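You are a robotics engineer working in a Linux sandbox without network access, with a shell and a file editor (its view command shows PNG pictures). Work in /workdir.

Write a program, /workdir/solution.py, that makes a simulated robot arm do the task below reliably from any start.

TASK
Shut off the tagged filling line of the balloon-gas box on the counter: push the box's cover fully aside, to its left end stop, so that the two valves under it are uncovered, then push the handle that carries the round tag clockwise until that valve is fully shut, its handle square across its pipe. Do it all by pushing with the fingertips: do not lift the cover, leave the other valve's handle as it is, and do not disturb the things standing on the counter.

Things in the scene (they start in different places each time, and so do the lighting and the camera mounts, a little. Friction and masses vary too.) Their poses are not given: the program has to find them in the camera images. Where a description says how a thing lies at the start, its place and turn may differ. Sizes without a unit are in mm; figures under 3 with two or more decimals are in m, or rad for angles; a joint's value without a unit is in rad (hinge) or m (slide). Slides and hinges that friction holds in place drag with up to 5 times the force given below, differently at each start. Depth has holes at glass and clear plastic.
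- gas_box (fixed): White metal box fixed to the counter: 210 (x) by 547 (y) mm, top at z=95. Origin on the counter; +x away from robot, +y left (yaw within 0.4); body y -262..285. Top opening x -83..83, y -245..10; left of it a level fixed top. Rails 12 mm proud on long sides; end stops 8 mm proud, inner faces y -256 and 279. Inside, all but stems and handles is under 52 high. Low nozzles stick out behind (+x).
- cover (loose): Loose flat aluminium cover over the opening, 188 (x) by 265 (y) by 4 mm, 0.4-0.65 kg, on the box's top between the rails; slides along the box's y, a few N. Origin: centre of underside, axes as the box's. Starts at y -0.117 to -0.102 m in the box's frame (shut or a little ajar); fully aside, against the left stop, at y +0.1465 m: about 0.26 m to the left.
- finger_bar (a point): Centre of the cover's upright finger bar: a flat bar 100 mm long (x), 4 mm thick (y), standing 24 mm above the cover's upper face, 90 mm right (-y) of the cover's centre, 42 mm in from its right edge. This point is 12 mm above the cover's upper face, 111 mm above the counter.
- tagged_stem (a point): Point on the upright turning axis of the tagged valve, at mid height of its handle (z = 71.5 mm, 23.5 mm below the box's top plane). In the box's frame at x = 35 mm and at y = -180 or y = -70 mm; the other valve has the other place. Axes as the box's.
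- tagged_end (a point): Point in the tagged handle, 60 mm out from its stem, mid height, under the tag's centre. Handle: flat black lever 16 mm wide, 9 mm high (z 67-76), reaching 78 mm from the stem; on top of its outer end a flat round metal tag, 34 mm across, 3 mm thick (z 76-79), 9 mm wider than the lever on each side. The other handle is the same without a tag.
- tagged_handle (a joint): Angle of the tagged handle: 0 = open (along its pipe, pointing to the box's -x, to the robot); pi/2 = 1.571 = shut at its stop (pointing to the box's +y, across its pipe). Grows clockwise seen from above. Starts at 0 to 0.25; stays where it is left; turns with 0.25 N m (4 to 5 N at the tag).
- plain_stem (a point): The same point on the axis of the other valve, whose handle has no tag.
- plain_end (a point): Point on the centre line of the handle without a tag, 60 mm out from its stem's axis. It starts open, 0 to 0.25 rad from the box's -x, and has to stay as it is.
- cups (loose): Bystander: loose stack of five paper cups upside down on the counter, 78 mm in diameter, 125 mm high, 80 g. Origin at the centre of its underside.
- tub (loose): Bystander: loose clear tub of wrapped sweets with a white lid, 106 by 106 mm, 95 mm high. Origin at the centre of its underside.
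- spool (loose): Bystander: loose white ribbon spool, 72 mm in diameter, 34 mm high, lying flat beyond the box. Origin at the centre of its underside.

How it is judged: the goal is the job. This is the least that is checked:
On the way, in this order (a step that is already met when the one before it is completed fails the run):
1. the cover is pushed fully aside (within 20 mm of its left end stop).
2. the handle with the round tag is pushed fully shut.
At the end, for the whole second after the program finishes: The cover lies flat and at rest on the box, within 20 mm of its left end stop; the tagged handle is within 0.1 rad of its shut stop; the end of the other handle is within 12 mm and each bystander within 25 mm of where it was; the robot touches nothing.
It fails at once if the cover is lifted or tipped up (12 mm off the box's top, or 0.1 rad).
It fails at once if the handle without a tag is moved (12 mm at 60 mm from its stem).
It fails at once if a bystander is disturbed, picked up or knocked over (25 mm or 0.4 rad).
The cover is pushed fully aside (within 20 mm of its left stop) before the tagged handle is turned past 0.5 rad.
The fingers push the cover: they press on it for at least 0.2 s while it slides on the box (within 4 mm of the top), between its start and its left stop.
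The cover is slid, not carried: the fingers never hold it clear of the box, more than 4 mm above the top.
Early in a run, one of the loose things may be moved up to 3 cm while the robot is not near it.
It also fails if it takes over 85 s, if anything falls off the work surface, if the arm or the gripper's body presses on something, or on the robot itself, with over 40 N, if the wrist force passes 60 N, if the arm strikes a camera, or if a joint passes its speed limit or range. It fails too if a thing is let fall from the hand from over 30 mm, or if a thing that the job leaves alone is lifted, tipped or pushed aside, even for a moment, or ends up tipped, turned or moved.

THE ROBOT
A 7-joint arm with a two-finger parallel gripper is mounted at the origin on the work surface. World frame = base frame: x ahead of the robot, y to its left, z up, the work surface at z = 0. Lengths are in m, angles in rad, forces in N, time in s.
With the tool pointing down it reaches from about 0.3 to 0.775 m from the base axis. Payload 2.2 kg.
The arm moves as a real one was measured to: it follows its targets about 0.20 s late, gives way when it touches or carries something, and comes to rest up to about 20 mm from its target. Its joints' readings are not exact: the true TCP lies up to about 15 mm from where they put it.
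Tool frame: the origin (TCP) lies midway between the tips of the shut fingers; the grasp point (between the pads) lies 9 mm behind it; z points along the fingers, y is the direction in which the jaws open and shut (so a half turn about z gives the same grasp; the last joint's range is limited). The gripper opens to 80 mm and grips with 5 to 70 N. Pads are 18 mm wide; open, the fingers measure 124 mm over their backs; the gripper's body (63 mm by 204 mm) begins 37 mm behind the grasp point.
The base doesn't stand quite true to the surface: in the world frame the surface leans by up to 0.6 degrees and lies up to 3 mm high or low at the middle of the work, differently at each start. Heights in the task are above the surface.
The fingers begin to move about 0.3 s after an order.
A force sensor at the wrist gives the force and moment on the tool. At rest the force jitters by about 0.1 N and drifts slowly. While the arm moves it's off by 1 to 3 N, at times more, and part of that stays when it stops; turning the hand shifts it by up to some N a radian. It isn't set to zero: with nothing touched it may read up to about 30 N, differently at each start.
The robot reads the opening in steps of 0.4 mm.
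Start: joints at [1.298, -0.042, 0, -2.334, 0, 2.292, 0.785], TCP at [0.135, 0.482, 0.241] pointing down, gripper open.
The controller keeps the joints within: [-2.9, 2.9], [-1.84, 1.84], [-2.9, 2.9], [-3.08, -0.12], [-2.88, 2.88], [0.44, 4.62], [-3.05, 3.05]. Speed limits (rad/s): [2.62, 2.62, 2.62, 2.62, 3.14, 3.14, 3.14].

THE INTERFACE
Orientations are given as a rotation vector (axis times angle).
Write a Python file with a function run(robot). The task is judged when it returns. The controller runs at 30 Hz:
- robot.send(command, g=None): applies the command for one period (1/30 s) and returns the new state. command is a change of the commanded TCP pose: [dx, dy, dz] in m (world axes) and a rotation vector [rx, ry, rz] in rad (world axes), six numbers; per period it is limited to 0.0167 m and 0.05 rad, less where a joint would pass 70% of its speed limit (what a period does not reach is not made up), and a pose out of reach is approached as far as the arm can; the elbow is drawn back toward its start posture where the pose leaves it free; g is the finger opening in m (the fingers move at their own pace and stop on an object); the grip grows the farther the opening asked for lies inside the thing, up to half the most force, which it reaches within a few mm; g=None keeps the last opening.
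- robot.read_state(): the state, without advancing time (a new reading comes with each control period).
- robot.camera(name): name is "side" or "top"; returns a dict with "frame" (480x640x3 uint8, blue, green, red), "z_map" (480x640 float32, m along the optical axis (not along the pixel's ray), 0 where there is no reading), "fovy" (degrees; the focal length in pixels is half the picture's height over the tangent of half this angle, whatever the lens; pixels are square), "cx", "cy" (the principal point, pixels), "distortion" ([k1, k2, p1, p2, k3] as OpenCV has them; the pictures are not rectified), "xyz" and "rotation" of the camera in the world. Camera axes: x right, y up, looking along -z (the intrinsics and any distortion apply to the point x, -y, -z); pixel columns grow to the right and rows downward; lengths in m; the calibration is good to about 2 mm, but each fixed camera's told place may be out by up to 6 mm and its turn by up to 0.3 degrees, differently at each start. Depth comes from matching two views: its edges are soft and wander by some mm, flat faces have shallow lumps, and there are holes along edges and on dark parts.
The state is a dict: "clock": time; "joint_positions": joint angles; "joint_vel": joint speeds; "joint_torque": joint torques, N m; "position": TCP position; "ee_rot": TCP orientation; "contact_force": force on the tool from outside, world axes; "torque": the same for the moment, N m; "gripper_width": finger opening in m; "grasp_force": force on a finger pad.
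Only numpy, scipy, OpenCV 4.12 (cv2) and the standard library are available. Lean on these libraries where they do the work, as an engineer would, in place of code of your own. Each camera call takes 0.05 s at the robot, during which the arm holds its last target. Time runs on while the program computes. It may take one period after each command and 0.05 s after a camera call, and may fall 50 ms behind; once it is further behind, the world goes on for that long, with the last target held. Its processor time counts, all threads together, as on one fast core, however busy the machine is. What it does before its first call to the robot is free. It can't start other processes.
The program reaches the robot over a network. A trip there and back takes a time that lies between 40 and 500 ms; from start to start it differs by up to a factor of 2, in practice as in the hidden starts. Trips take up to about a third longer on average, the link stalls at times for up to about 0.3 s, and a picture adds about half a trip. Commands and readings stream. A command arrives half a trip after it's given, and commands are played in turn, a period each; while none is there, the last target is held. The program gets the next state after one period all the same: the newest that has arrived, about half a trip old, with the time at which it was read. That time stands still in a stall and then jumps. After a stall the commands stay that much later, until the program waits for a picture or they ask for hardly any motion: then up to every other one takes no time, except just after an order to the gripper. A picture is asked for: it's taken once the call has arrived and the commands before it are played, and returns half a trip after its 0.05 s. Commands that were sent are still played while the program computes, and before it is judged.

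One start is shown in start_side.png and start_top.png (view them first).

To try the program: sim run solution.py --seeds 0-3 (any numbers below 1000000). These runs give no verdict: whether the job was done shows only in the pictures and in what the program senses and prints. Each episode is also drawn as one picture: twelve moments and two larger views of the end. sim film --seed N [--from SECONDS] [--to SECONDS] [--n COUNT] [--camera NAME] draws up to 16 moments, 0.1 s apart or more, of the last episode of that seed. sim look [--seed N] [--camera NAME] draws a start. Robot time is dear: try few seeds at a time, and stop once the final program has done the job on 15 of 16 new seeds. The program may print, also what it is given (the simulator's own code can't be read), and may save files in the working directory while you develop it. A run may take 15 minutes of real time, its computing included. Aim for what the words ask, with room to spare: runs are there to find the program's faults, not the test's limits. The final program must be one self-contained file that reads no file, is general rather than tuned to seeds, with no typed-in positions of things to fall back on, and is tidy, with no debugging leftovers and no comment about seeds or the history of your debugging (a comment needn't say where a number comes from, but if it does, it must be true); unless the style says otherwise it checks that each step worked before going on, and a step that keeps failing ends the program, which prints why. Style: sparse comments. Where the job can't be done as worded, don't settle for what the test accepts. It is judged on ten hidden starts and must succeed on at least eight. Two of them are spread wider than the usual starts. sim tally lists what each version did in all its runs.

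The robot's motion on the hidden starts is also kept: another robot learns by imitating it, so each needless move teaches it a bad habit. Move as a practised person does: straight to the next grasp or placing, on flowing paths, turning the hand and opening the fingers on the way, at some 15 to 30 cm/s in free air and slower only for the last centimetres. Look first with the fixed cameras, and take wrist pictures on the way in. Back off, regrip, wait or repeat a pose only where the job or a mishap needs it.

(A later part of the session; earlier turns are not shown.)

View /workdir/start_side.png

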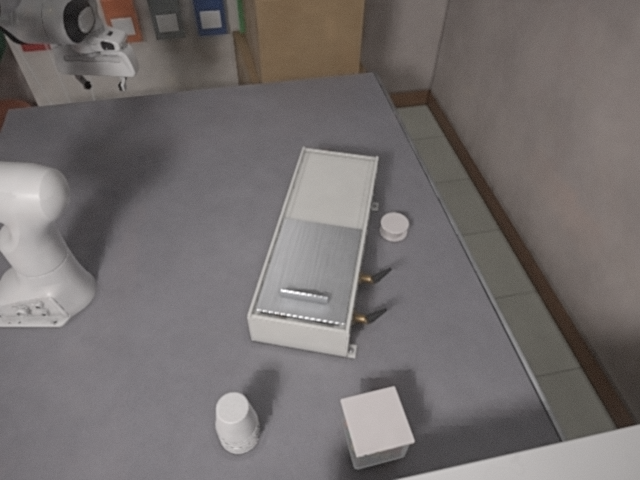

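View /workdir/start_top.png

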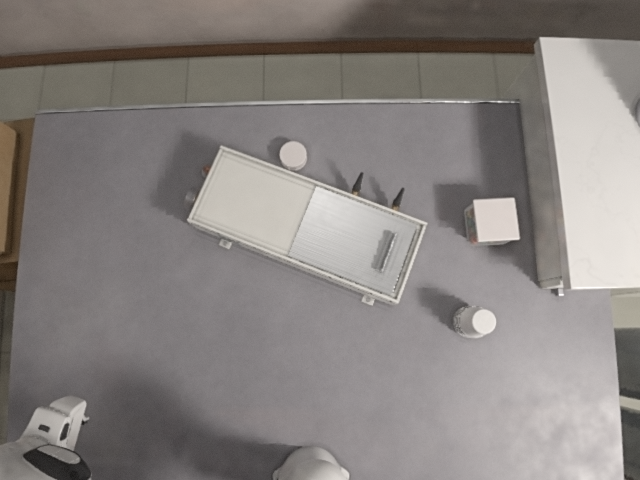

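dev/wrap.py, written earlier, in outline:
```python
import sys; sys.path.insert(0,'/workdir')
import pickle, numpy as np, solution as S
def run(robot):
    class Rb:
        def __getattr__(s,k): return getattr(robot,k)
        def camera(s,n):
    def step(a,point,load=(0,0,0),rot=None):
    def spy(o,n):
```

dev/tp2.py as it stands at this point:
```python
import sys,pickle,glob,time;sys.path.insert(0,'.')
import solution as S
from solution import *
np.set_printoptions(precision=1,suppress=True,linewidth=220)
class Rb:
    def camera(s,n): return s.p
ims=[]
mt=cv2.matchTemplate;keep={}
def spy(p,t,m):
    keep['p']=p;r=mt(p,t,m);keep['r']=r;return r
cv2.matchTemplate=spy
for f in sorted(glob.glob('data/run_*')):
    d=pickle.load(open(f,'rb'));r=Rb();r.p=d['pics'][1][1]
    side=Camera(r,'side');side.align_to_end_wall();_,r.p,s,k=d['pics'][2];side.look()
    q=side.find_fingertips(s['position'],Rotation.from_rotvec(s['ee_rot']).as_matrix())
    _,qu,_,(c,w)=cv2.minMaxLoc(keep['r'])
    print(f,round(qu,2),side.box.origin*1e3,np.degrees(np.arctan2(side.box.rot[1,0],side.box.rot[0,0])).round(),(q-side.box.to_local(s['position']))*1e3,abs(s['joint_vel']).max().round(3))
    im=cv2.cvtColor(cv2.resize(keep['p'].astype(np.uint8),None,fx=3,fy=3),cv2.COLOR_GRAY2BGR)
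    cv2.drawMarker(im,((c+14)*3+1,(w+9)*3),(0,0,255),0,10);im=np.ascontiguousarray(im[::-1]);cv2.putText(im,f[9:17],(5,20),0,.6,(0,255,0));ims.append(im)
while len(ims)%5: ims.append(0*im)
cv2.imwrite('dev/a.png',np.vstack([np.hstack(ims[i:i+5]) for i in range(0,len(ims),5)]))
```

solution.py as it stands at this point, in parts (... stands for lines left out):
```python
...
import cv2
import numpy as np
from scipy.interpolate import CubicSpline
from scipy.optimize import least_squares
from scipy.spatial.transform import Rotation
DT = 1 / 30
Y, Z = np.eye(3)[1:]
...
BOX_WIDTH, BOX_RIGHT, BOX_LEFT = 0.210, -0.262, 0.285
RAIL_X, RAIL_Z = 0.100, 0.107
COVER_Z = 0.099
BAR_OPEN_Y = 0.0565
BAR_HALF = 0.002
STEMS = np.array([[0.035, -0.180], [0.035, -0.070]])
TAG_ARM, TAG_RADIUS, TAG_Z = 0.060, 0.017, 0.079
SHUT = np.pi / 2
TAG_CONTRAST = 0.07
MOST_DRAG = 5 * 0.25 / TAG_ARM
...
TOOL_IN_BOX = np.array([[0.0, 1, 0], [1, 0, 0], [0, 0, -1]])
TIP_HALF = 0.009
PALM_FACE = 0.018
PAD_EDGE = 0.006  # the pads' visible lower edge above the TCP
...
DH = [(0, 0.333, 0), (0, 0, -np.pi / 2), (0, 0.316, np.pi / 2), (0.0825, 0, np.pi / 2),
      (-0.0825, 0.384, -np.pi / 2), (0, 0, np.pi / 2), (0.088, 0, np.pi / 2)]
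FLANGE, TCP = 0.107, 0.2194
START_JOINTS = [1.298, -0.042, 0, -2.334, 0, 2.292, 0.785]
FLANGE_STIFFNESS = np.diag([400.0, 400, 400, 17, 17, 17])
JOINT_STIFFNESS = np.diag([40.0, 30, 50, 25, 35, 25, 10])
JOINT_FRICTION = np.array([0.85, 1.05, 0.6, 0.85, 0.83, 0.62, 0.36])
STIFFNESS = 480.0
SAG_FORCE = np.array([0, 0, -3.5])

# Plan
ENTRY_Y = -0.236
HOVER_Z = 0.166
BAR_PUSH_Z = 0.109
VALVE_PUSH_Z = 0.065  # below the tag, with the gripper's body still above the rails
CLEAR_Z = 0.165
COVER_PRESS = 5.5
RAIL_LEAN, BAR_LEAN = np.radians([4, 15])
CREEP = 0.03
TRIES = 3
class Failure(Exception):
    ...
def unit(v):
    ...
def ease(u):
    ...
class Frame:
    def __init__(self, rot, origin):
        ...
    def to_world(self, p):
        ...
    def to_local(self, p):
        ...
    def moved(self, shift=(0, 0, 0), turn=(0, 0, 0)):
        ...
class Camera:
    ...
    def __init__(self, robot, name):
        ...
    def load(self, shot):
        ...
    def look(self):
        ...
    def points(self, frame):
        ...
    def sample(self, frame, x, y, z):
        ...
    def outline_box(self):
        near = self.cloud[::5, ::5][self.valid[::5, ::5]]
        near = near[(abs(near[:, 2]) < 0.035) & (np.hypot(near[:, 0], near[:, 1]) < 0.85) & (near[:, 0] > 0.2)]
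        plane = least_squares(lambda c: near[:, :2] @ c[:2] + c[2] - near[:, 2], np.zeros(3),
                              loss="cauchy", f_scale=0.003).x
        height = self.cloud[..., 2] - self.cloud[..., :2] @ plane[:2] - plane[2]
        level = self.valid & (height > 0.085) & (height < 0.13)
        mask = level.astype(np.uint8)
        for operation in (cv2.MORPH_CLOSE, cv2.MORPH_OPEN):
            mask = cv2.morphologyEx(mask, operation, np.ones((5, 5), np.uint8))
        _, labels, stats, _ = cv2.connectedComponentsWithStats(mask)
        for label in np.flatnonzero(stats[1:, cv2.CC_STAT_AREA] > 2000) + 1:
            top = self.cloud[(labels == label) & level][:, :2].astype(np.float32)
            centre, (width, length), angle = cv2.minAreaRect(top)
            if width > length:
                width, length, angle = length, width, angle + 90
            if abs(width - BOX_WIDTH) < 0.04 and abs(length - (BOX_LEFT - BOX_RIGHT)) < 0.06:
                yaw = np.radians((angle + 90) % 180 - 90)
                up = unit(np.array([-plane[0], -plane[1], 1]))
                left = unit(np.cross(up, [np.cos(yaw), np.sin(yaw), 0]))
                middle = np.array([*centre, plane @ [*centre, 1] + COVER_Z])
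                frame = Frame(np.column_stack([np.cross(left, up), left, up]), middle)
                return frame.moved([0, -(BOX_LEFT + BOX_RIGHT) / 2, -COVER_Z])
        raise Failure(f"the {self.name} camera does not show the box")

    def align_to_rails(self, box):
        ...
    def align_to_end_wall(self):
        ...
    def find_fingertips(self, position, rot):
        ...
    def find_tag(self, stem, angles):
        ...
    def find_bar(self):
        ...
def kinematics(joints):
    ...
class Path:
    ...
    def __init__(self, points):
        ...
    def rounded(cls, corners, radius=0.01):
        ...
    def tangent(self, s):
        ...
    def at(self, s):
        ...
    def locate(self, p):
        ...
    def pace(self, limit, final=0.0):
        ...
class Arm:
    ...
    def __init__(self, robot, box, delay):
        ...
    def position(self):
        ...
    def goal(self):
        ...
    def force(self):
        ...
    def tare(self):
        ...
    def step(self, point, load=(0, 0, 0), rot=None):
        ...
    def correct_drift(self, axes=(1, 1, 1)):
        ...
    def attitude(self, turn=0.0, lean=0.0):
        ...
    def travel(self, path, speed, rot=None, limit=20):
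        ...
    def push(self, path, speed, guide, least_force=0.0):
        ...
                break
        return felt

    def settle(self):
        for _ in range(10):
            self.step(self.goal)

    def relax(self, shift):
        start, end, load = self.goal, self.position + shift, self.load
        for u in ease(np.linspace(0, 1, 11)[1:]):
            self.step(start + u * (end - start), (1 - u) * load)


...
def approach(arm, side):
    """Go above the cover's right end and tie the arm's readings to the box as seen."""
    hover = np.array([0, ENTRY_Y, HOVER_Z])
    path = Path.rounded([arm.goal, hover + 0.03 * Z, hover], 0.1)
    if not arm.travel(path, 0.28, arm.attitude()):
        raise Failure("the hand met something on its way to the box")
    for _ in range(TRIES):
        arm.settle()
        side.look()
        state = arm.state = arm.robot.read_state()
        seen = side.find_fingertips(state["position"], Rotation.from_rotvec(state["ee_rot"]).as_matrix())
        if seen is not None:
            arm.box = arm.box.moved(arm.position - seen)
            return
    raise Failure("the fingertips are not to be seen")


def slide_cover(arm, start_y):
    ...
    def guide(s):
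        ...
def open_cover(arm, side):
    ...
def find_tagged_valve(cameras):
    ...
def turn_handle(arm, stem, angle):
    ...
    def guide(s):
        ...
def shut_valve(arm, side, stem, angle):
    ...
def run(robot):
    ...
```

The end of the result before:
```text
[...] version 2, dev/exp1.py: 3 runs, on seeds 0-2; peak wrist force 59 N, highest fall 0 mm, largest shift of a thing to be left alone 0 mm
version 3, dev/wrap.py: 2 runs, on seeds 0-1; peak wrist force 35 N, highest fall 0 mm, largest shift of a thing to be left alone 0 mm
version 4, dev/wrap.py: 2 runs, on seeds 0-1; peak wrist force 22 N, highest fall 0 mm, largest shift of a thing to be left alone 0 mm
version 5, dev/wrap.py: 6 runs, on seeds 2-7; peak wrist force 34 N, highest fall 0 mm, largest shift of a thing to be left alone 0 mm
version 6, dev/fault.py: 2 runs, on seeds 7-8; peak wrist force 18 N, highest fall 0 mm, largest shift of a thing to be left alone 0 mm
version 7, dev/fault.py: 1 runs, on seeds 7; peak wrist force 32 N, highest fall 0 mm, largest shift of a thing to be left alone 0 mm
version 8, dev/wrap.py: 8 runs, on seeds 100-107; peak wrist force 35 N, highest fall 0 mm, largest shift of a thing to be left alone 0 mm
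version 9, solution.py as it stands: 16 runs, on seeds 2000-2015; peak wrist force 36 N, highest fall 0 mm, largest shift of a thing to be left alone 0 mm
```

```bash
cd /workdir; python3 - <<'E'
import cv2,glob,numpy as np
ims=[]
for f in sorted(glob.glob('pics/film_*_20[01]?.png'),key=lambda f:f[-8:]):
    im=cv2.imread(f)[675+40:675+350,600+170:600+430];im=cv2.resize(im,None,fx=1.6,fy=1.4,interpolation=cv2.INTER_CUBIC)
    cv2.putText(im,f[-8:-4],(5,25),0,.8,(0,255,0),2);ims.append(im)
cv2.imwrite('dev/a.png',np.vstack([np.hstack(ims[i:i+4]) for i in range(0,16,4)]))
E
```

View /workdir/dev/a.png

View /workdir/pics/film_46_2012.png

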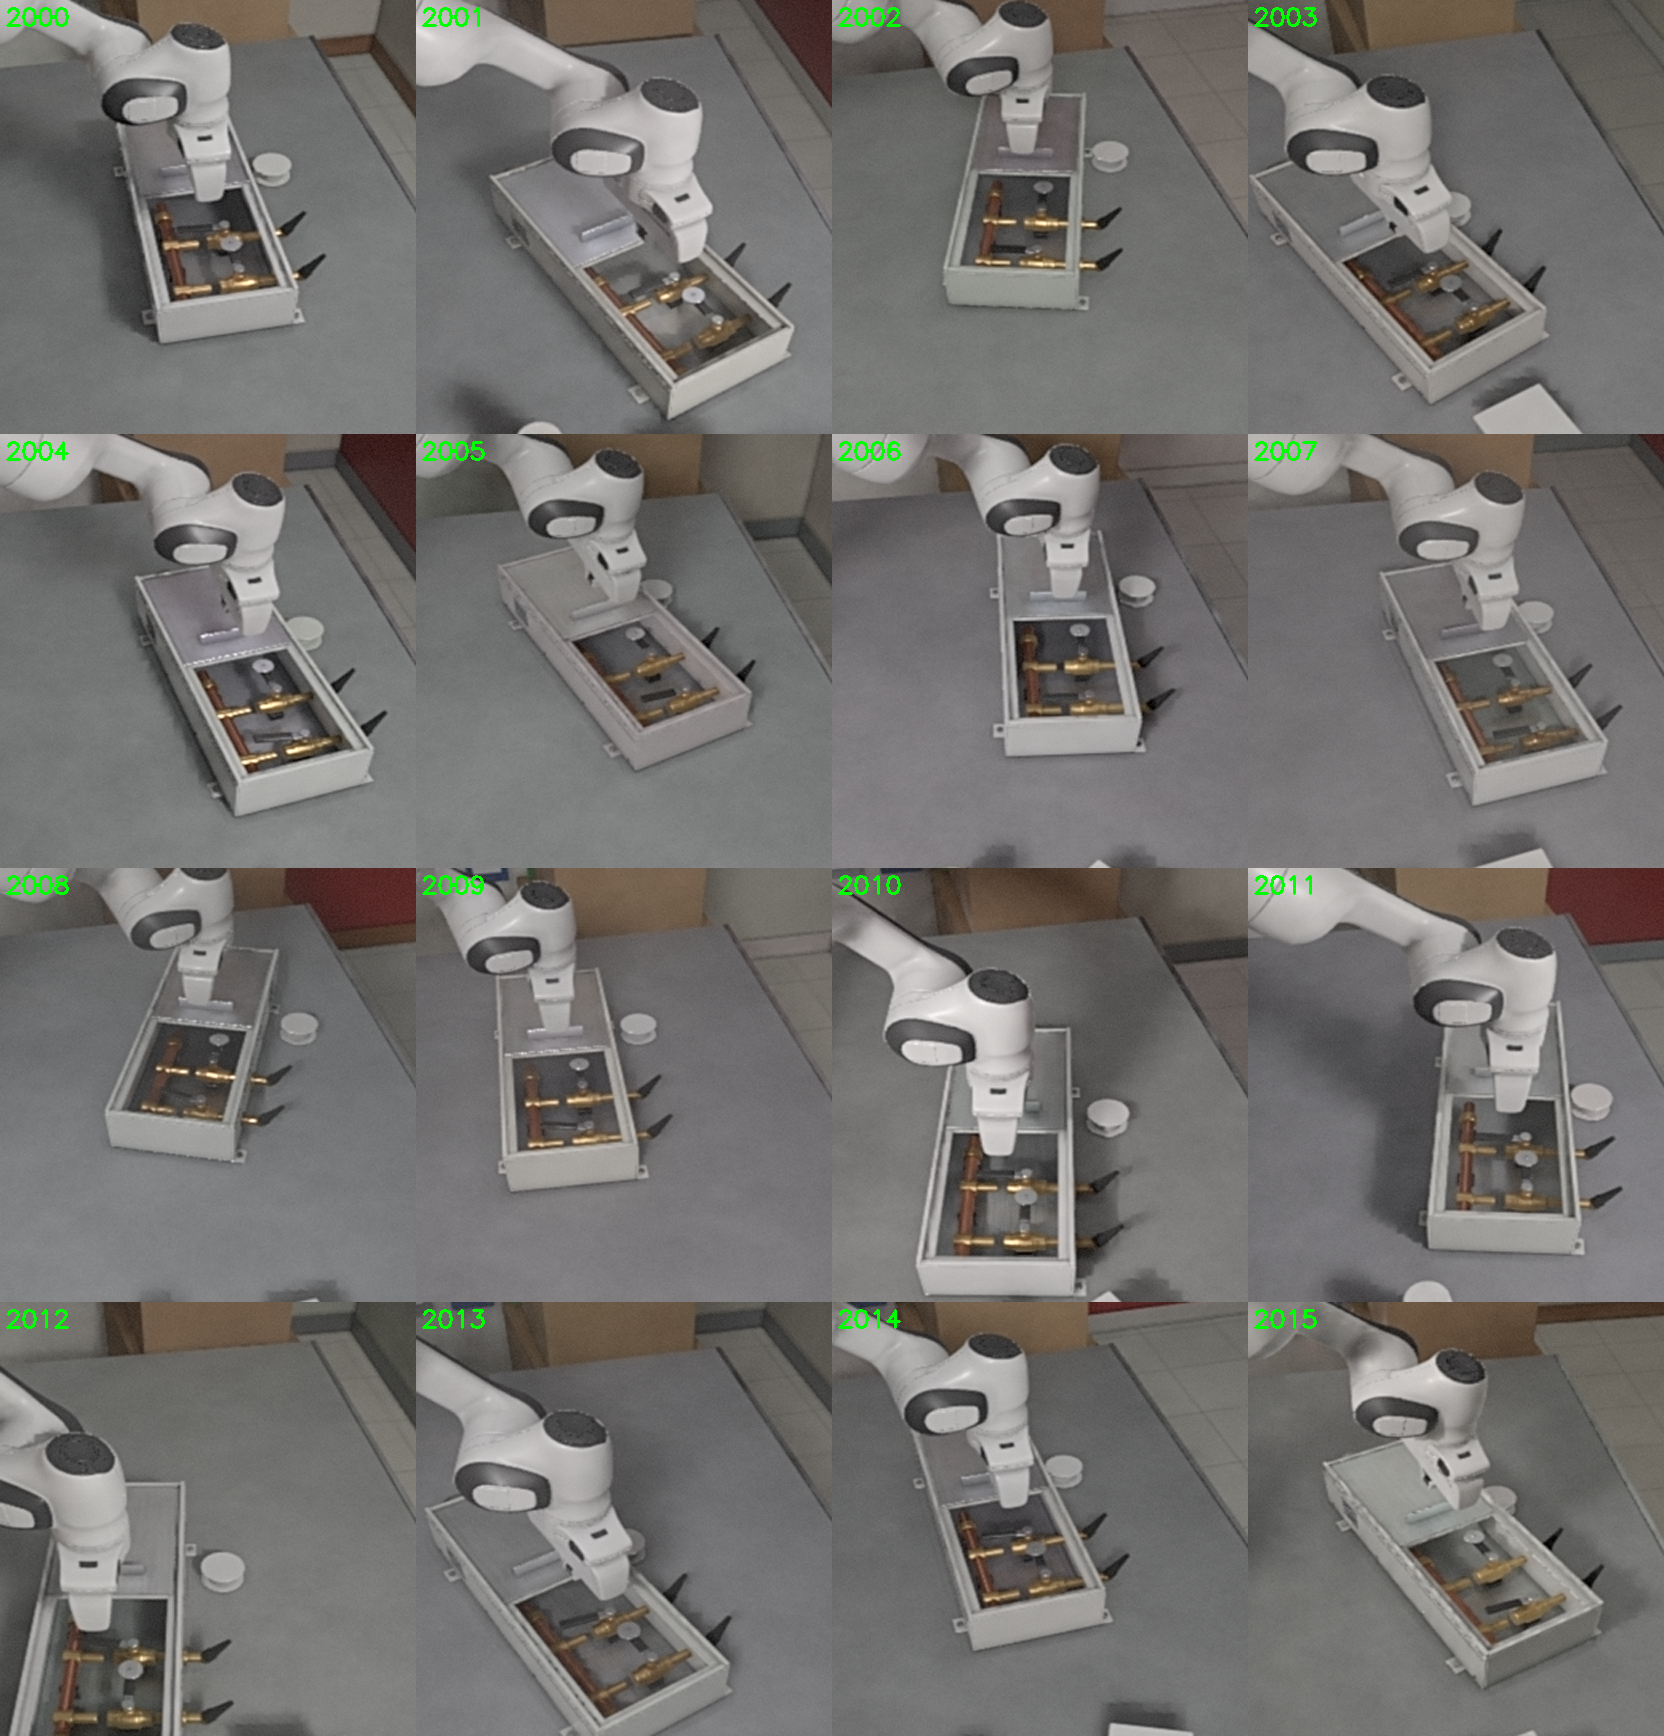

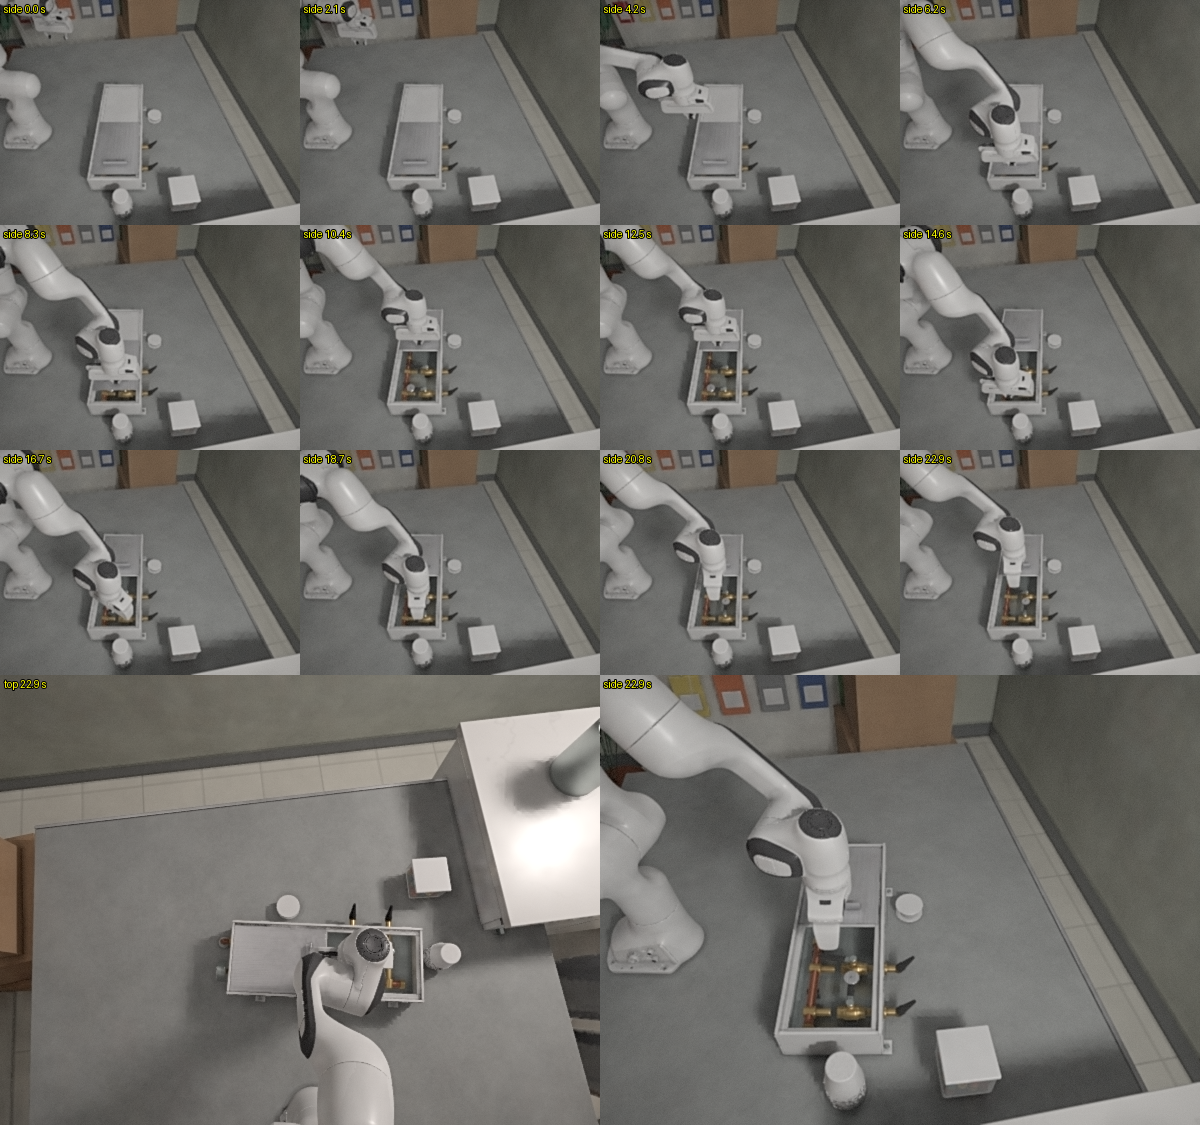

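```bash
cd /workdir; cp solution.py dev/old.py; python3 - <<'E'
s=open('solution.py').read()
def rep(a,b):
    global s
    assert s.count(a)==1,a
    s=s.replace(a,b)
rep("""        mask = level.astype(np.uint8)
        for operation in (cv2.MORPH_CLOSE, cv2.MORPH_OPEN):
            mask = cv2.morphologyEx(mask, operation, np.ones((5, 5), np.uint8))
""","""        # Fill the depth holes, then strip off anything narrower than the box that stands against it.
        mask = cv2.morphologyEx(level.astype(np.uint8), cv2.MORPH_CLOSE, np.ones((7, 7), np.uint8))
        mask = cv2.morphologyEx(mask, cv2.MORPH_OPEN, cv2.getStructuringElement(cv2.MORPH_ELLIPSE, (45, 45)))
""")
rep("""    path = Path.rounded([arm.goal, hover + 0.03 * Z, hover], 0.1)
""","""    above = hover + 0.03 * Z
    midway = arm.box.to_world((arm.goal + above) / 2)
    midway[:2] *= max(1, BASE_BERTH / np.linalg.norm(midway[:2]))
    path = Path.rounded([arm.goal, arm.box.to_local(midway), above, hover], 0.15)
""")
rep("ENTRY_Y = -0.236\n","BASE_BERTH = 0.42\nENTRY_Y = -0.236\n")
open('solution.py','w').write(s)
E
cat > dev/cmp.py <<'E'
import sys,pickle,glob,time;sys.path.insert(0,'.')
import solution as N, old as O, numpy as np, kin
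from scipy.spatial.transform import Rotation as R
np.set_printoptions(precision=1,suppress=True,linewidth=220)
class Rb:
    def camera(s,n): return s.p[n]
for f in sorted(glob.glob('data/run_*')):
    d=pickle.load(open(f,'rb'));r=Rb();r.p={p[0]:p[1] for p in d['pics'][:2]};o=[]
    for n in ('side','top'):
        t=time.time();a=N.Camera(r,n);t=time.time()-t;b=O.Camera(r,n)
        if n=='side': a.align_to_end_wall();b.align_to_end_wall()
        o+=[b.box.to_local(a.box.origin)*1e3,np.degrees((b.box.rot.T@a.box.rot)[1,0]).round(2)]
    print(f[9:17],*o,round(t,3))
for x,y,yaw in [(.44,-.03,-.05),(.38,-.1,-.4),(.38,-.1,.4),(.4,.1,-.4),(.68,-.1,.4),(.68,.25,-.4)]:
  for via in (0,1):
    B=N.Frame(R.from_rotvec([0,0,yaw]).as_matrix(),np.array([x,y,0]));p0,r0,_,_=N.kinematics(N.START_JOINTS)
    h=B.to_world([0,-.236,.166]);ab=h+[0,0,.03];m=(p0+ab)/2;m[:2]*=max(1,via*.42/np.linalg.norm(m[:2]))
    P=N.Path.rounded([p0,m,ab,h],.15);w=(R.from_matrix(B.rot@N.TOOL_IN_BOX)*r0.inv()).as_rotvec();q=kin.Q0;Q=[q]
    for s in P.pace(.28): q=kin.ik(P.at(s),(R.from_rotvec(w*N.ease(s/P.length/.9))*r0).as_matrix(),q,2,.01);Q.append(q)
    Q=np.array(Q);print(x,y,yaw,via,len(Q),'speed %.2f'%(abs(np.diff(Q,axis=0))*30/[2.62,2.62,2.62,2.62,3.14,3.14,3.14]).max(),'q4 %.2f q7 %.2f'%(Q[:,3].min(),Q[:,6].min()))
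E
python3 dev/cmp.py
```

```text
3229_389 [0.5 0.2 0. ] 0.12 [ 0.3 -1.3  0. ] -0.32 0.053
3316_480 [ 0.5 -0.  -0. ] -0.06 [-0.2 -0.3  0. ] -0.19 0.051
3353_223 [-0.3  0.2  0. ] -0.0 [-0.3 12.6 -0. ] 0.1 0.054
3392_317 [ 0.   0.1 -0. ] 0.31 [0.4 2.6 0. ] -0.04 0.049
3401_306 [-0.1  0.  -0. ] -0.12 [-0.4  0.3 -0. ] 0.1 0.049
3411_113 [ 0.3  0.  -0. ] 0.27 [ 0.1 -0.6  0. ] -0.05 0.052
3412_451 [0.1 0.  0. ] 0.13 [-0.  -3.7  0. ] 0.24 0.049
3420_183 [0.7 0.  0. ] 0.02 [ 0.3 -1.5 -0. ] -0.13 0.051
3420_190 [-0.1  0.   0. ] -0.13 [ 0.1 -0.8  0. ] 0.02 0.051
3433_126 [-0.2 -0.   0. ] 0.22 [ 0.  -0.4 -0. ] 0.04 0.05
3441_230 [ 0.   0.1 -0. ] 0.24 [ 0.3  0.1 -0. ] -0.09 0.049
3469_292 [-0.4 -0.   0. ] -0.03 [-0.1  0.3  0. ] 0.04 0.049
3495_370 [-0.1 -0.   0. ] -0.01 [ 0.2 11.4 -0. ] -0.24 0.051
3656_420 [-0.3  0.  -0. ] -0.13 [-0.2 -0.8  0. ] 0.19 0.05
3680_102 [-0.1  0.   0. ] -0.23 [-0.2  1.9  0. ] -0.31 0.049
3710_306 [ 0.2 -0.   0. ] 0.13 [-0.3  4.1 -0. ] 0.26 0.05
3777_359 [ 0.   0.1 -0. ] 0.03 [-0.1  0.8 -0. ] -0.32 0.051
0.44 -0.03 -0.05 0 119 speed 0.59 q4 -2.94 q7 -1.01
0.44 -0.03 -0.05 1 121 speed 0.60 q4 -2.67 q7 -1.48
0.38 -0.1 -0.4 0 120 speed 0.35 q4 -3.15 q7 -0.73
0.38 -0.1 -0.4 1 128 speed 0.21 q4 -2.81 q7 -0.79
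0.38 -0.1 0.4 0 125 speed 0.63 q4 -2.91 q7 -1.32
0.38 -0.1 0.4 1 127 speed 1.05 q4 -2.69 q7 -2.02
0.4 0.1 -0.4 0 100 speed 0.28 q4 -3.06 q7 -0.29
0.4 0.1 -0.4 1 106 speed 0.23 q4 -2.92 q7 -0.30
0.68 -0.1 0.4 0 142 speed 1521.15 q4 -3.44 q7 -1.72
0.68 -0.1 0.4 1 142 speed 1521.15 q4 -3.44 q7 -1.72
0.68 0.25 -0.4 0 101 speed 0.23 q4 -2.56 q7 -0.49
0.68 0.25 -0.4 1 101 speed 0.23 q4 -2.56 q7 -0.49
```

```bash
cd /workdir; sed -i 's/MORPH_CLOSE, np.ones((7, 7)/MORPH_CLOSE, np.ones((11, 11)/' solution.py; python3 dev/cmp.py | head -17 | cut -c1-70
cat > dev/route.py <<'E'
import sys,pickle,glob,itertools;sys.path.insert(0,'.')
import solution as N, numpy as np, kin
from scipy.spatial.transform import Rotation as R
np.set_printoptions(precision=2,suppress=True,linewidth=220)
def sim(x,y,yaw,berth,g=.02):
    B=N.Frame(R.from_rotvec([0,0,yaw]).as_matrix(),np.array([x,y,0]));p0,r0,_,_=N.kinematics(N.START_JOINTS)
    h=B.to_world([0,-.236,.166]);ab=h+[0,0,.03];m=(p0+ab)/2;m[:2]*=max(1,berth/np.linalg.norm(m[:2]))
    P=N.Path.rounded([p0,m,ab,h],.15);w=(R.from_matrix(B.rot@N.TOOL_IN_BOX)*r0.inv()).as_rotvec();q=kin.Q0;Q=[q]
    for s in list(P.pace(.28))+[P.length]*20:
        p=P.at(s);Rm=(R.from_rotvec(w*N.ease(s/P.length/.9))*r0).as_matrix()
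        for it in range(2):
            a,R0,J=kin.fk(q);Ji=np.linalg.pinv(J)
            q=q+Ji@np.r_[p-a,R.from_matrix(Rm@R0.T).as_rotvec()]+(it==0)*g*(np.eye(7)-Ji@J)@((kin.Q0-q)*[0,1,1,1,1,1,0])
        Q.append(q)
    Q=np.array(Q);return (abs(np.diff(Q,axis=0))*30/[2.62,2.62,2.62,2.62,3.14,3.14,3.14]).max(),Q[:,3].min(),Q[:,2].min(),len(Q)-20
for c in [(.6,.09,-.39),(.565,.008,.06),(.467,.034,.3),(.675,0,.07),(.44,-.03,-.05)]: print(c,np.array(sim(*c,0)))
for c in itertools.product((.38,.45,.52),(-.1,.05),(-.4,0,.4)):
    print(c,*[np.array(sim(*c,b)[:3]) for b in (0,.36,.42,.5,.56)])
E
python3 dev/route.py
```

```text
3229_389 [0.4 0.1 0. ] 0.12 [ 0.3 -1.3  0. ] -0.32 0.053
3316_480 [ 0.4 -0.1 -0. ] -0.22 [ 0.2 -0.   0. ] -0.01 0.051
3353_223 [ 0.1  0.  -0. ] 0.24 [-0.3 -1.2 -0. ] 0.1 0.055
3392_317 [ 0.   0.1 -0. ] 0.31 [0.4 2.6 0. ] -0.04 0.051
3401_306 [-0.1  0.  -0. ] -0.12 [-0.4  0.3 -0. ] 0.1 0.051
3411_113 [ 0.3  0.  -0. ] 0.27 [ 0.2 -1.9  0. ] -0.02 0.052
3412_451 [0.1 0.  0. ] 0.13 [ 0.  -3.9 -0. ] 0.22 0.052
3420_183 [0.7 0.  0. ] 0.02 [-0.1 -1.5  0. ] 0.01 0.051
3420_190 [-0.1  0.   0. ] -0.13 [ 0.1 -0.8  0. ] 0.02 0.051
3433_126 [-0.2 -0.   0. ] 0.22 [ 0.  -0.4 -0. ] 0.04 0.052
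3441_230 [ 0.   0.1 -0. ] 0.24 [ 0.3  0.1 -0. ] -0.09 0.052
3469_292 [-0.4 -0.   0. ] -0.03 [-0.1  0.9  0. ] 0.04 0.049
3495_370 [-0.1 -0.   0. ] -0.01 [-0.1 -3.6  0. ] -0.02 0.056
3656_420 [-0.3  0.  -0. ] -0.13 [-0.2 -0.8  0. ] 0.19 0.052
3680_102 [-0.1  0.   0. ] -0.23 [-0.2  1.9  0. ] -0.31 0.052
3710_306 [ 0.4 -0.   0. ] 0.04 [-0.3 -1.1 -0. ] 0.26 0.055
3777_359 [ 0. -0. -0.] 0.03 [-0.5 -0.8 -0. ] -0.11 0.053
(0.6, 0.09, -0.39) [  0.26  -2.77  -0.63 109.  ]
(0.565, 0.008, 0.06) [  0.32  -2.76  -0.69 122.  ]
(0.467, 0.034, 0.3) [  0.34  -2.78  -0.74 117.  ]
(0.675, 0, 0.07) [  0.36  -2.66  -0.59 130.  ]
(0.44, -0.03, -0.05) [  0.31  -2.95  -0.82 119.  ]
(0.38, -0.1, -0.4) [ 0.38 -3.16 -0.81] [ 0.26 -2.9  -0.8 ] [ 0.25 -2.82 -0.78] [ 0.24 -2.75 -0.73] [ 0.22 -2.7  -0.69]
(0.38, -0.1, 0) [ 0.32 -3.04 -0.9 ] [ 0.32 -2.83 -0.86] [ 0.3  -2.69 -0.82] [ 0.26 -2.55 -0.72] [ 0.24 -2.48 -0.63]
(0.38, -0.1, 0.4) [ 0.41 -2.92 -0.9 ] [ 0.38 -2.82 -0.86] [ 0.34 -2.69 -0.78] [ 0.31 -2.56 -0.64] [ 0.3  -2.48 -0.53]
(0.38, 0.05, -0.4) [ 0.35 -3.12 -0.63] [ 0.29 -3.   -0.62] [ 0.28 -2.95 -0.6 ] [ 0.26 -2.92 -0.57] [ 0.26 -2.91 -0.55]
(0.38, 0.05, 0) [ 0.29 -2.98 -0.76] [ 0.26 -2.85 -0.74] [ 0.25 -2.76 -0.71] [ 0.23 -2.68 -0.64] [ 0.23 -2.65 -0.59]
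(0.38, 0.05, 0.4) [ 0.34 -2.84 -0.8 ] [ 0.33 -2.8  -0.79] [ 0.32 -2.66 -0.73] [ 0.31 -2.5  -0.61] [ 0.3  -2.43 -0.52]
(0.45, -0.1, -0.4) [ 0.32 -3.06 -0.81] [ 0.27 -2.84 -0.8 ] [ 0.27 -2.72 -0.77] [ 0.24 -2.61 -0.71] [ 0.22 -2.55 -0.65]
(0.45, -0.1, 0) [ 0.37 -2.95 -0.85] [ 0.34 -2.82 -0.82] [ 0.3  -2.69 -0.76] [ 0.25 -2.56 -0.65] [ 0.24 -2.49 -0.55]
(0.45, -0.1, 0.4) [ 0.39 -2.84 -0.82] [ 0.38 -2.82 -0.81] [ 0.35 -2.7  -0.73] [ 0.32 -2.57 -0.59] [ 0.31 -2.49 -0.48]
(0.45, 0.05, -0.4) [ 0.28 -3.   -0.67] [ 0.24 -2.88 -0.66] [ 0.22 -2.81 -0.64] [ 0.21 -2.75 -0.6 ] [ 0.2  -2.73 -0.56]
(0.45, 0.05, 0) [ 0.29 -2.88 -0.76] [ 0.29 -2.81 -0.75] [ 0.27 -2.67 -0.71] [ 0.24 -2.53 -0.62] [ 0.23 -2.47 -0.54]
(0.45, 0.05, 0.4) [ 0.35 -2.76 -0.73] [ 0.35 -2.76 -0.73] [ 0.33 -2.65 -0.67] [ 0.32 -2.5  -0.55] [ 0.31 -2.42 -0.45]
(0.52, -0.1, -0.4) [ 0.31 -2.97 -0.78] [ 0.3  -2.82 -0.76] [ 0.28 -2.68 -0.73] [ 0.24 -2.55 -0.65] [ 0.21 -2.48 -0.58]
(0.52, -0.1, 0) [ 0.34 -2.88 -0.79] [ 0.33 -2.82 -0.77] [ 0.3  -2.7  -0.71] [ 0.25 -2.57 -0.59] [ 0.25 -2.5  -0.5 ]
(0.52, -0.1, 0.4) [ 0.38 -2.77 -0.75] [ 0.38 -2.77 -0.75] [ 0.36 -2.7  -0.7 ] [ 0.32 -2.57 -0.56] [ 0.31 -2.5  -0.46]
(0.52, 0.05, -0.4) [ 0.25 -2.9  -0.69] [ 0.25 -2.82 -0.68] [ 0.23 -2.69 -0.66] [ 0.21 -2.59 -0.6 ] [ 0.19 -2.54 -0.55]
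(0.52, 0.05, 0) [ 0.31 -2.79 -0.71] [ 0.31 -2.79 -0.71] [ 0.28 -2.65 -0.66] [ 0.24 -2.5  -0.56] [ 0.24 -2.42 -0.48]
(0.52, 0.05, 0.4) [ 0.35 -2.69 -0.65] [ 0.35 -2.69 -0.65] [ 0.35 -2.65 -0.63] [ 0.32 -2.51 -0.5 ] [ 0.31 -2.43 -0.41]
```

```bash
cd /workdir; python3 - <<'E'
s=open('solution.py').read()
def rep(a,b):
    global s
    assert s.count(a)==1,a
    s=s.replace(a,b)
rep("BASE_BERTH = 0.42","BASE_BERTH = 0.5")
rep("    def relax(",'''    def on_goal(self):
        """For the arm at rest. What the controller's limits cut from the commands is owed again."""
        self.state = self.robot.read_state()
        miss = self.state["position"] - self.wanted[-1]
        twist = Rotation.from_rotvec(self.state["ee_rot"]) * self.wanted_rot.inv()
        if np.linalg.norm(miss) < 0.012 and twist.magnitude() < 0.05:
            return True
        self.target, self.target_rot = self.target + miss, twist * self.target_rot
        return False

    def relax(''')
rep('''        state = arm.state = arm.robot.read_state()
        seen = side.find_fingertips(state["position"], Rotation.from_rotvec(state["ee_rot"]).as_matrix())
''','''        if not arm.on_goal():
            continue
        seen = side.find_fingertips(arm.state["position"], Rotation.from_rotvec(arm.state["ee_rot"]).as_matrix())
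''')
rep('"the fingertips are not to be seen"','"the fingertips are not seen above the cover"')
open('solution.py','w').write(s)
E
python3 - <<'E'
import sys,pickle,glob;sys.path.insert(0,'/workdir')
from solution import *
o=[]
for f in sorted(glob.glob('/workdir/data/run_*')):
    d=pickle.load(open(f,'rb'));k=d['pics'][2][3];L=d['log'][k];o.append((np.linalg.norm(L[1:4]-L[4:7]),np.linalg.norm(L[13:16])))
print(np.array(o).round(1).T)
E
cat > dev/fault2.py <<'E'
import sys; sys.path.insert(0,'/workdir'); sys.path.insert(0,'/workdir/dev')
import wrap
def run(robot):
    n=[0]
    class Rb:
        def __getattr__(s,k): return getattr(robot,k)
        def send(s,c,g=None):
            n[0]+=1
            return robot.send(c*(0.5 if 70<n[0]<77 else 1),g)
    wrap.run(Rb())
E
sim run dev/fault2.py --seeds 2012
```

```text
[[4.5 6.1 6.8 7.1 3.5 4.1 4.2 5.8 5.5 6.3 6.5 7.1 4.8 3.1 5.5 6.  6. ]
 [0.5 0.8 1.6 1.4 0.3 0.4 0.4 0.7 1.4 1.1 1.2 0.9 0.5 0.4 1.  0.9 0.7]]
seed 2012: ran (24.41 s, 0.14 s of it while the program computed)
  peaks (forces smoothed over 0.04 s; joint_speed as a share of its limit): {'wrist_N': 22.57, 'joint_speed': 0.24}
  printed:
    approach 154 None box shift [  4.  -10.7   3.1] slope -0.0
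     push 296 True end [ 0.2 48.9 96.7] z 96.7 135.9 Fmed 1.8 Fend [-1.6  7.7 -2.4] tilt [-0.3  0.2 -0.3] Fz -5.6
    slide_cover 306 True box shift [ 0.   3.4 -2.3] slope -0.0
    find_tag 306 [0.336, 0.05] 
    find_tag 306 [0.012, 0.025] 
     push 517 True end [  10.3 -124.9   67.2] z 66.9 67.4 Fmed 7.2 Fend [13.4  4.8 -5.8] tilt [-89.5   4.   -1.1] Fz -6.0
    turn_handle 582 True 
    find_tag 582 [0.266, 1.535] 
    the tagged handle is seen at 1.53 rad
    done: the cover is aside and the tagged valve is shut
    run_3424_10
seed 2012 drawn, picture: /workdir/pics/film_47_2012.png
1 run
```

```bash
cd /workdir; (sim run solution.py --seeds 3000-3007; sim run solution.py --seeds 3008-3015) | grep -v drawn | sed 's/(forces.*limit)//' | paste -s | sed 's/seed 3/\nseed 3/g' | tr -s ' \t'; sim tally | tail -2
python3 - <<'E'
import cv2,glob,numpy as np
ims=[]
for f in sorted(glob.glob('pics/film_*_30[01]?.png'),key=lambda f:f[-8:]):
    im=cv2.imread(f)[675+60:675+400,600+160:600+440];im=cv2.resize(im,None,fx=1.4,fy=1.4,interpolation=cv2.INTER_CUBIC)
    cv2.putText(im,f[-8:-4],(5,25),0,.8,(0,255,0),2);ims.append(im)
cv2.imwrite('dev/a.png',np.vstack([np.hstack(ims[i:i+4]) for i in range(0,16,4)]))
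E
```

View /workdir/dev/a.png

```text

seed 3000: ran (22.72 s, 0.1 s of it while the program computed)	 peaks : {'wrist_N': 33.76, 'joint_speed': 0.26}	 printed:	 the tagged handle is seen at 1.59 rad	 done: the cover is aside and the tagged valve is shut	
seed 3001: ran (22.36 s, 0.11 s of it while the program computed)	 peaks : {'wrist_N': 19.51, 'joint_speed': 0.29}	 printed:	 the tagged handle is seen at 1.56 rad	 done: the cover is aside and the tagged valve is shut	
seed 3002: ran (23.31 s, 0.1 s of it while the program computed)	 peaks : {'wrist_N': 32.85, 'joint_speed': 0.24}	 printed:	 the tagged handle is seen at 1.55 rad	 done: the cover is aside and the tagged valve is shut	
seed 3003: ran (23.11 s, 0.08 s of it while the program computed)	 peaks : {'wrist_N': 22.2, 'joint_speed': 0.28}	 printed:	 the tagged handle is seen at 1.55 rad	 done: the cover is aside and the tagged valve is shut	
seed 3004: ran (21.47 s, 0.05 s of it while the program computed)	 peaks : {'wrist_N': 25.73, 'joint_speed': 0.25}	 printed:	 the tagged handle is seen at 1.58 rad	 done: the cover is aside and the tagged valve is shut	
seed 3005: ran (21.92 s, 0.05 s of it while the program computed)	 peaks : {'wrist_N': 33.18, 'joint_speed': 0.26}	 printed:	 the tagged handle is seen at 1.61 rad	 done: the cover is aside and the tagged valve is shut	
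seed 3006: ran (23.91 s, 0.06 s of it while the program computed)	 peaks : {'wrist_N': 30.92, 'joint_speed': 0.27}	 printed:	 the tagged handle is seen at 1.59 rad	 done: the cover is aside and the tagged valve is shut	
seed 3007: ran (22.49 s, 0.1 s of it while the program computed)	 peaks : {'wrist_N': 24.54, 'joint_speed': 0.27}	 printed:	 the tagged handle is seen at 1.55 rad	 done: the cover is aside and the tagged valve is shut	8 run	
seed 3008: ran (22.83 s, 0.11 s of it while the program computed)	 peaks : {'wrist_N': 22.63, 'joint_speed': 0.29}	 printed:	 the tagged handle is seen at 1.59 rad	 done: the cover is aside and the tagged valve is shut	
seed 3009: ran (22.2 s, 0.11 s of it while the program computed)	 peaks : {'wrist_N': 31.96, 'joint_speed': 0.23}	 printed:	 the tagged handle is seen at 1.58 rad	 done: the cover is aside and the tagged valve is shut	
seed 3010: ran (21.99 s, 0.1 s of it while the program computed)	 peaks : {'wrist_N': 24.43, 'joint_speed': 0.22}	 printed:	 the tagged handle is seen at 1.59 rad	 done: the cover is aside and the tagged valve is shut	
seed 3011: ran (21.67 s, 0.11 s of it while the program computed)	 peaks : {'wrist_N': 24.2, 'joint_speed': 0.25}	 printed:	 the tagged handle is seen at 1.58 rad	 done: the cover is aside and the tagged valve is shut	
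seed 3012: ran (22.8 s, 0.1 s of it while the program computed)	 peaks : {'wrist_N': 20.8, 'joint_speed': 0.22}	 printed:	 the tagged handle is seen at 1.56 rad	 done: the cover is aside and the tagged valve is shut	
seed 3013: ran (23.35 s, 0.11 s of it while the program computed)	 peaks : {'wrist_N': 32.6, 'joint_speed': 0.22}	 printed:	 the tagged handle is seen at 1.56 rad	 done: the cover is aside and the tagged valve is shut	
seed 3014: ran (22.2 s, 0.09 s of it while the program computed)	 peaks : {'wrist_N': 22.55, 'joint_speed': 0.32}	 printed:	 the tagged handle is seen at 1.56 rad	 done: the cover is aside and the tagged valve is shut	
seed 3015: ran (23.03 s, 0.1 s of it while the program computed)	 peaks : {'wrist_N': 30.57, 'joint_speed': 0.23}	 printed:	 the tagged handle is seen at 1.58 rad	 done: the cover is aside and the tagged valve is shut	8 run
version 10, dev/fault2.py: 1 runs, on seeds 2012; peak wrist force 23 N, highest fall 0 mm, largest shift of a thing to be left alone 0 mm
version 11, solution.py as it stands: 16 runs, on seeds 3000-3015; peak wrist force 34 N, highest fall 0 mm, largest shift of a thing to be left alone 0 mm
```

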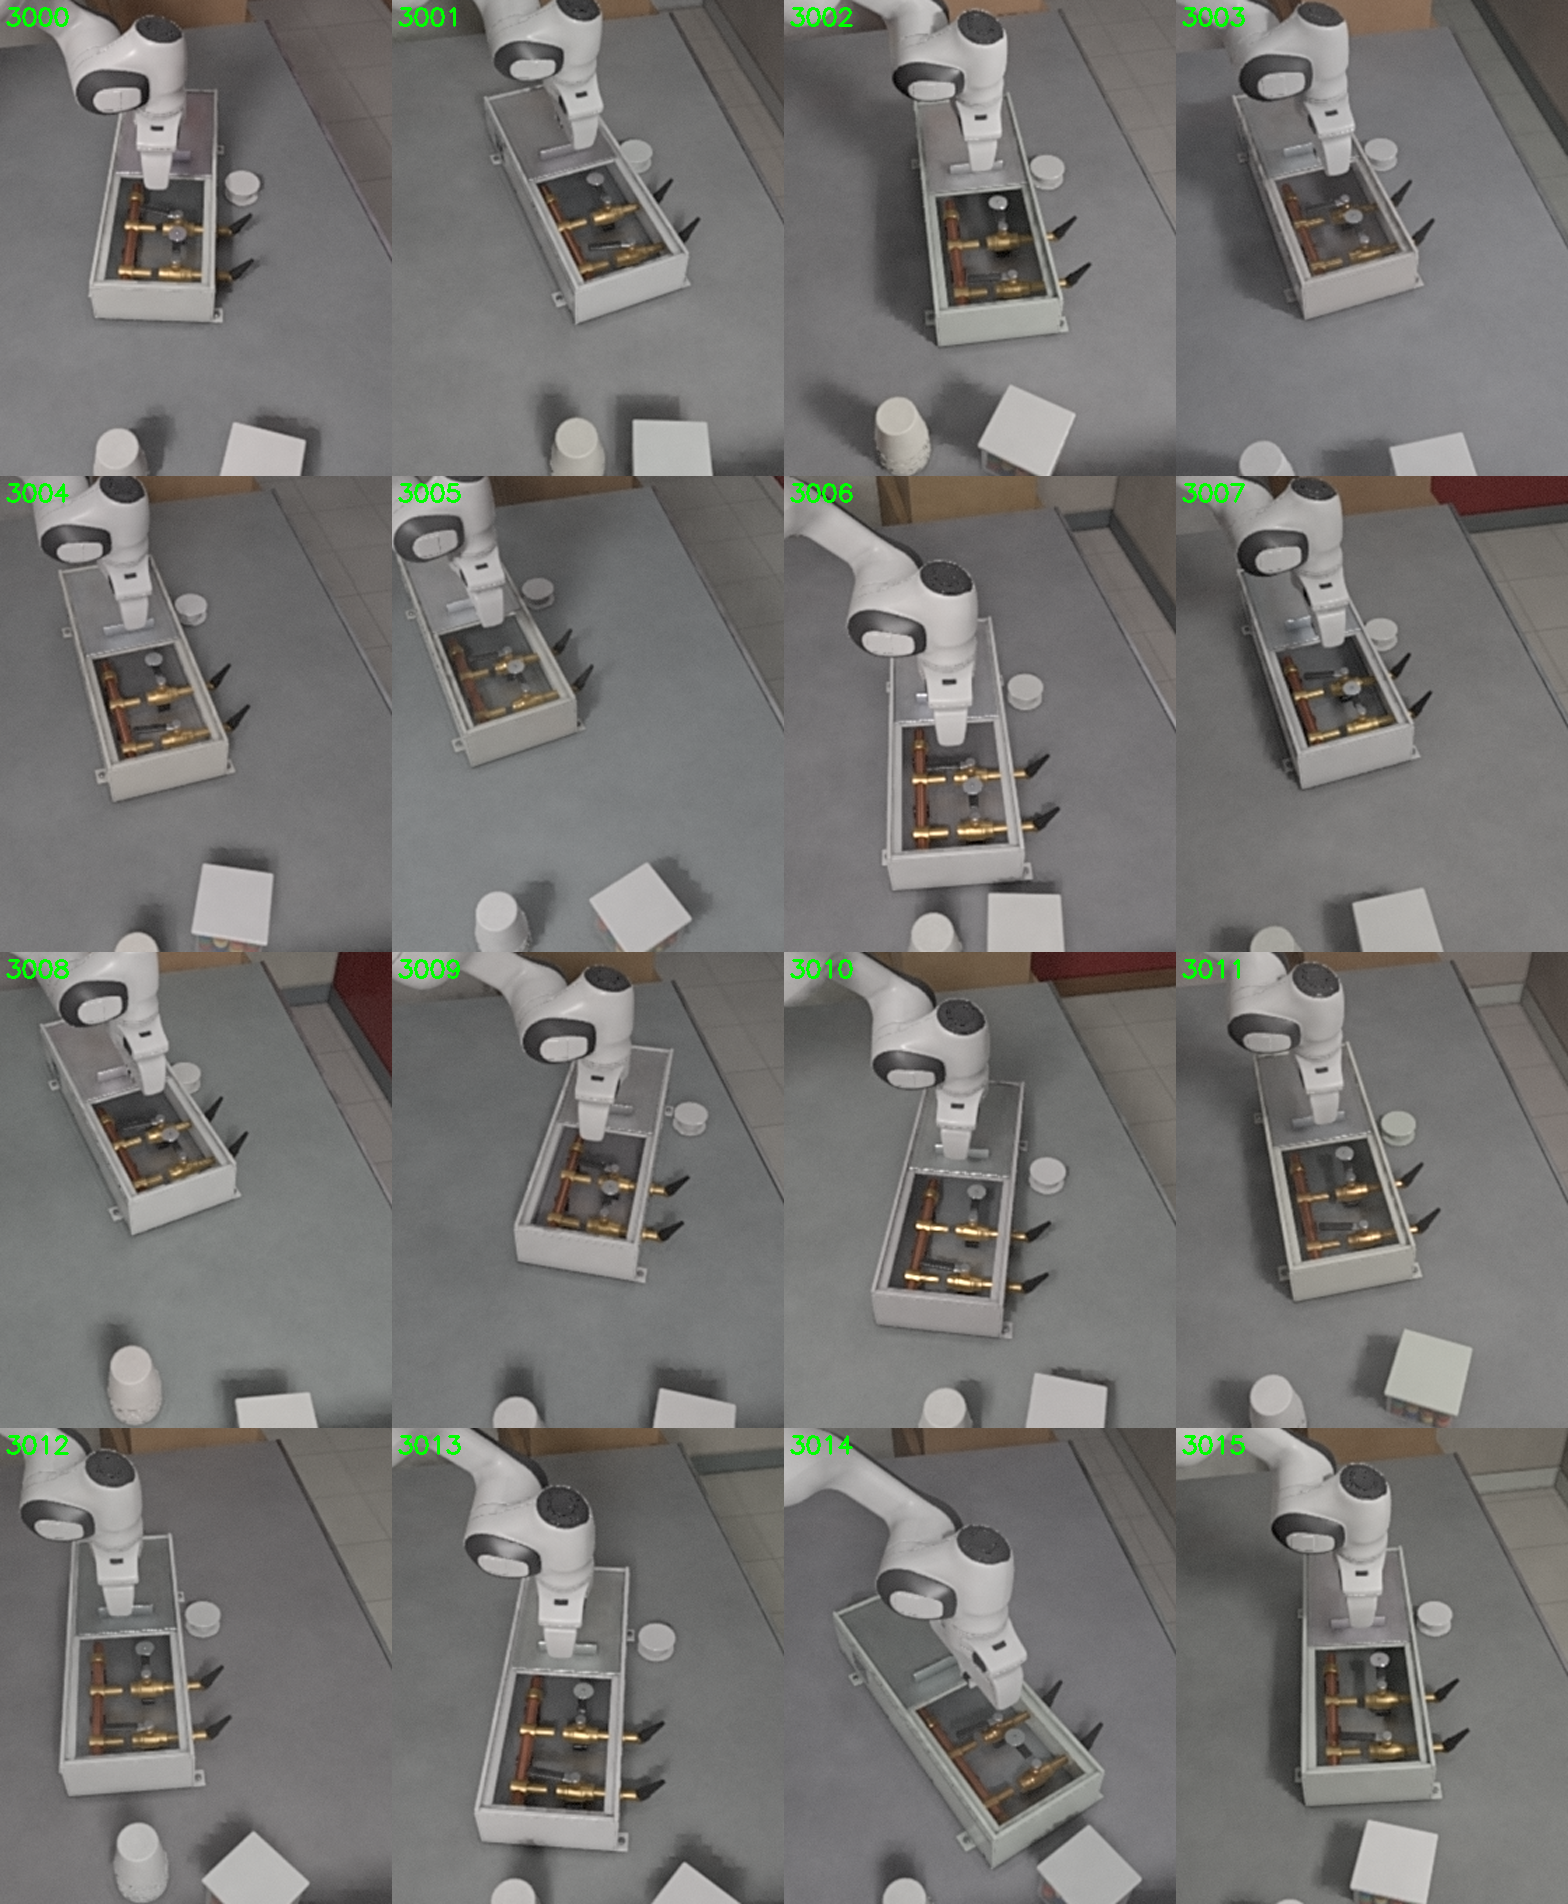

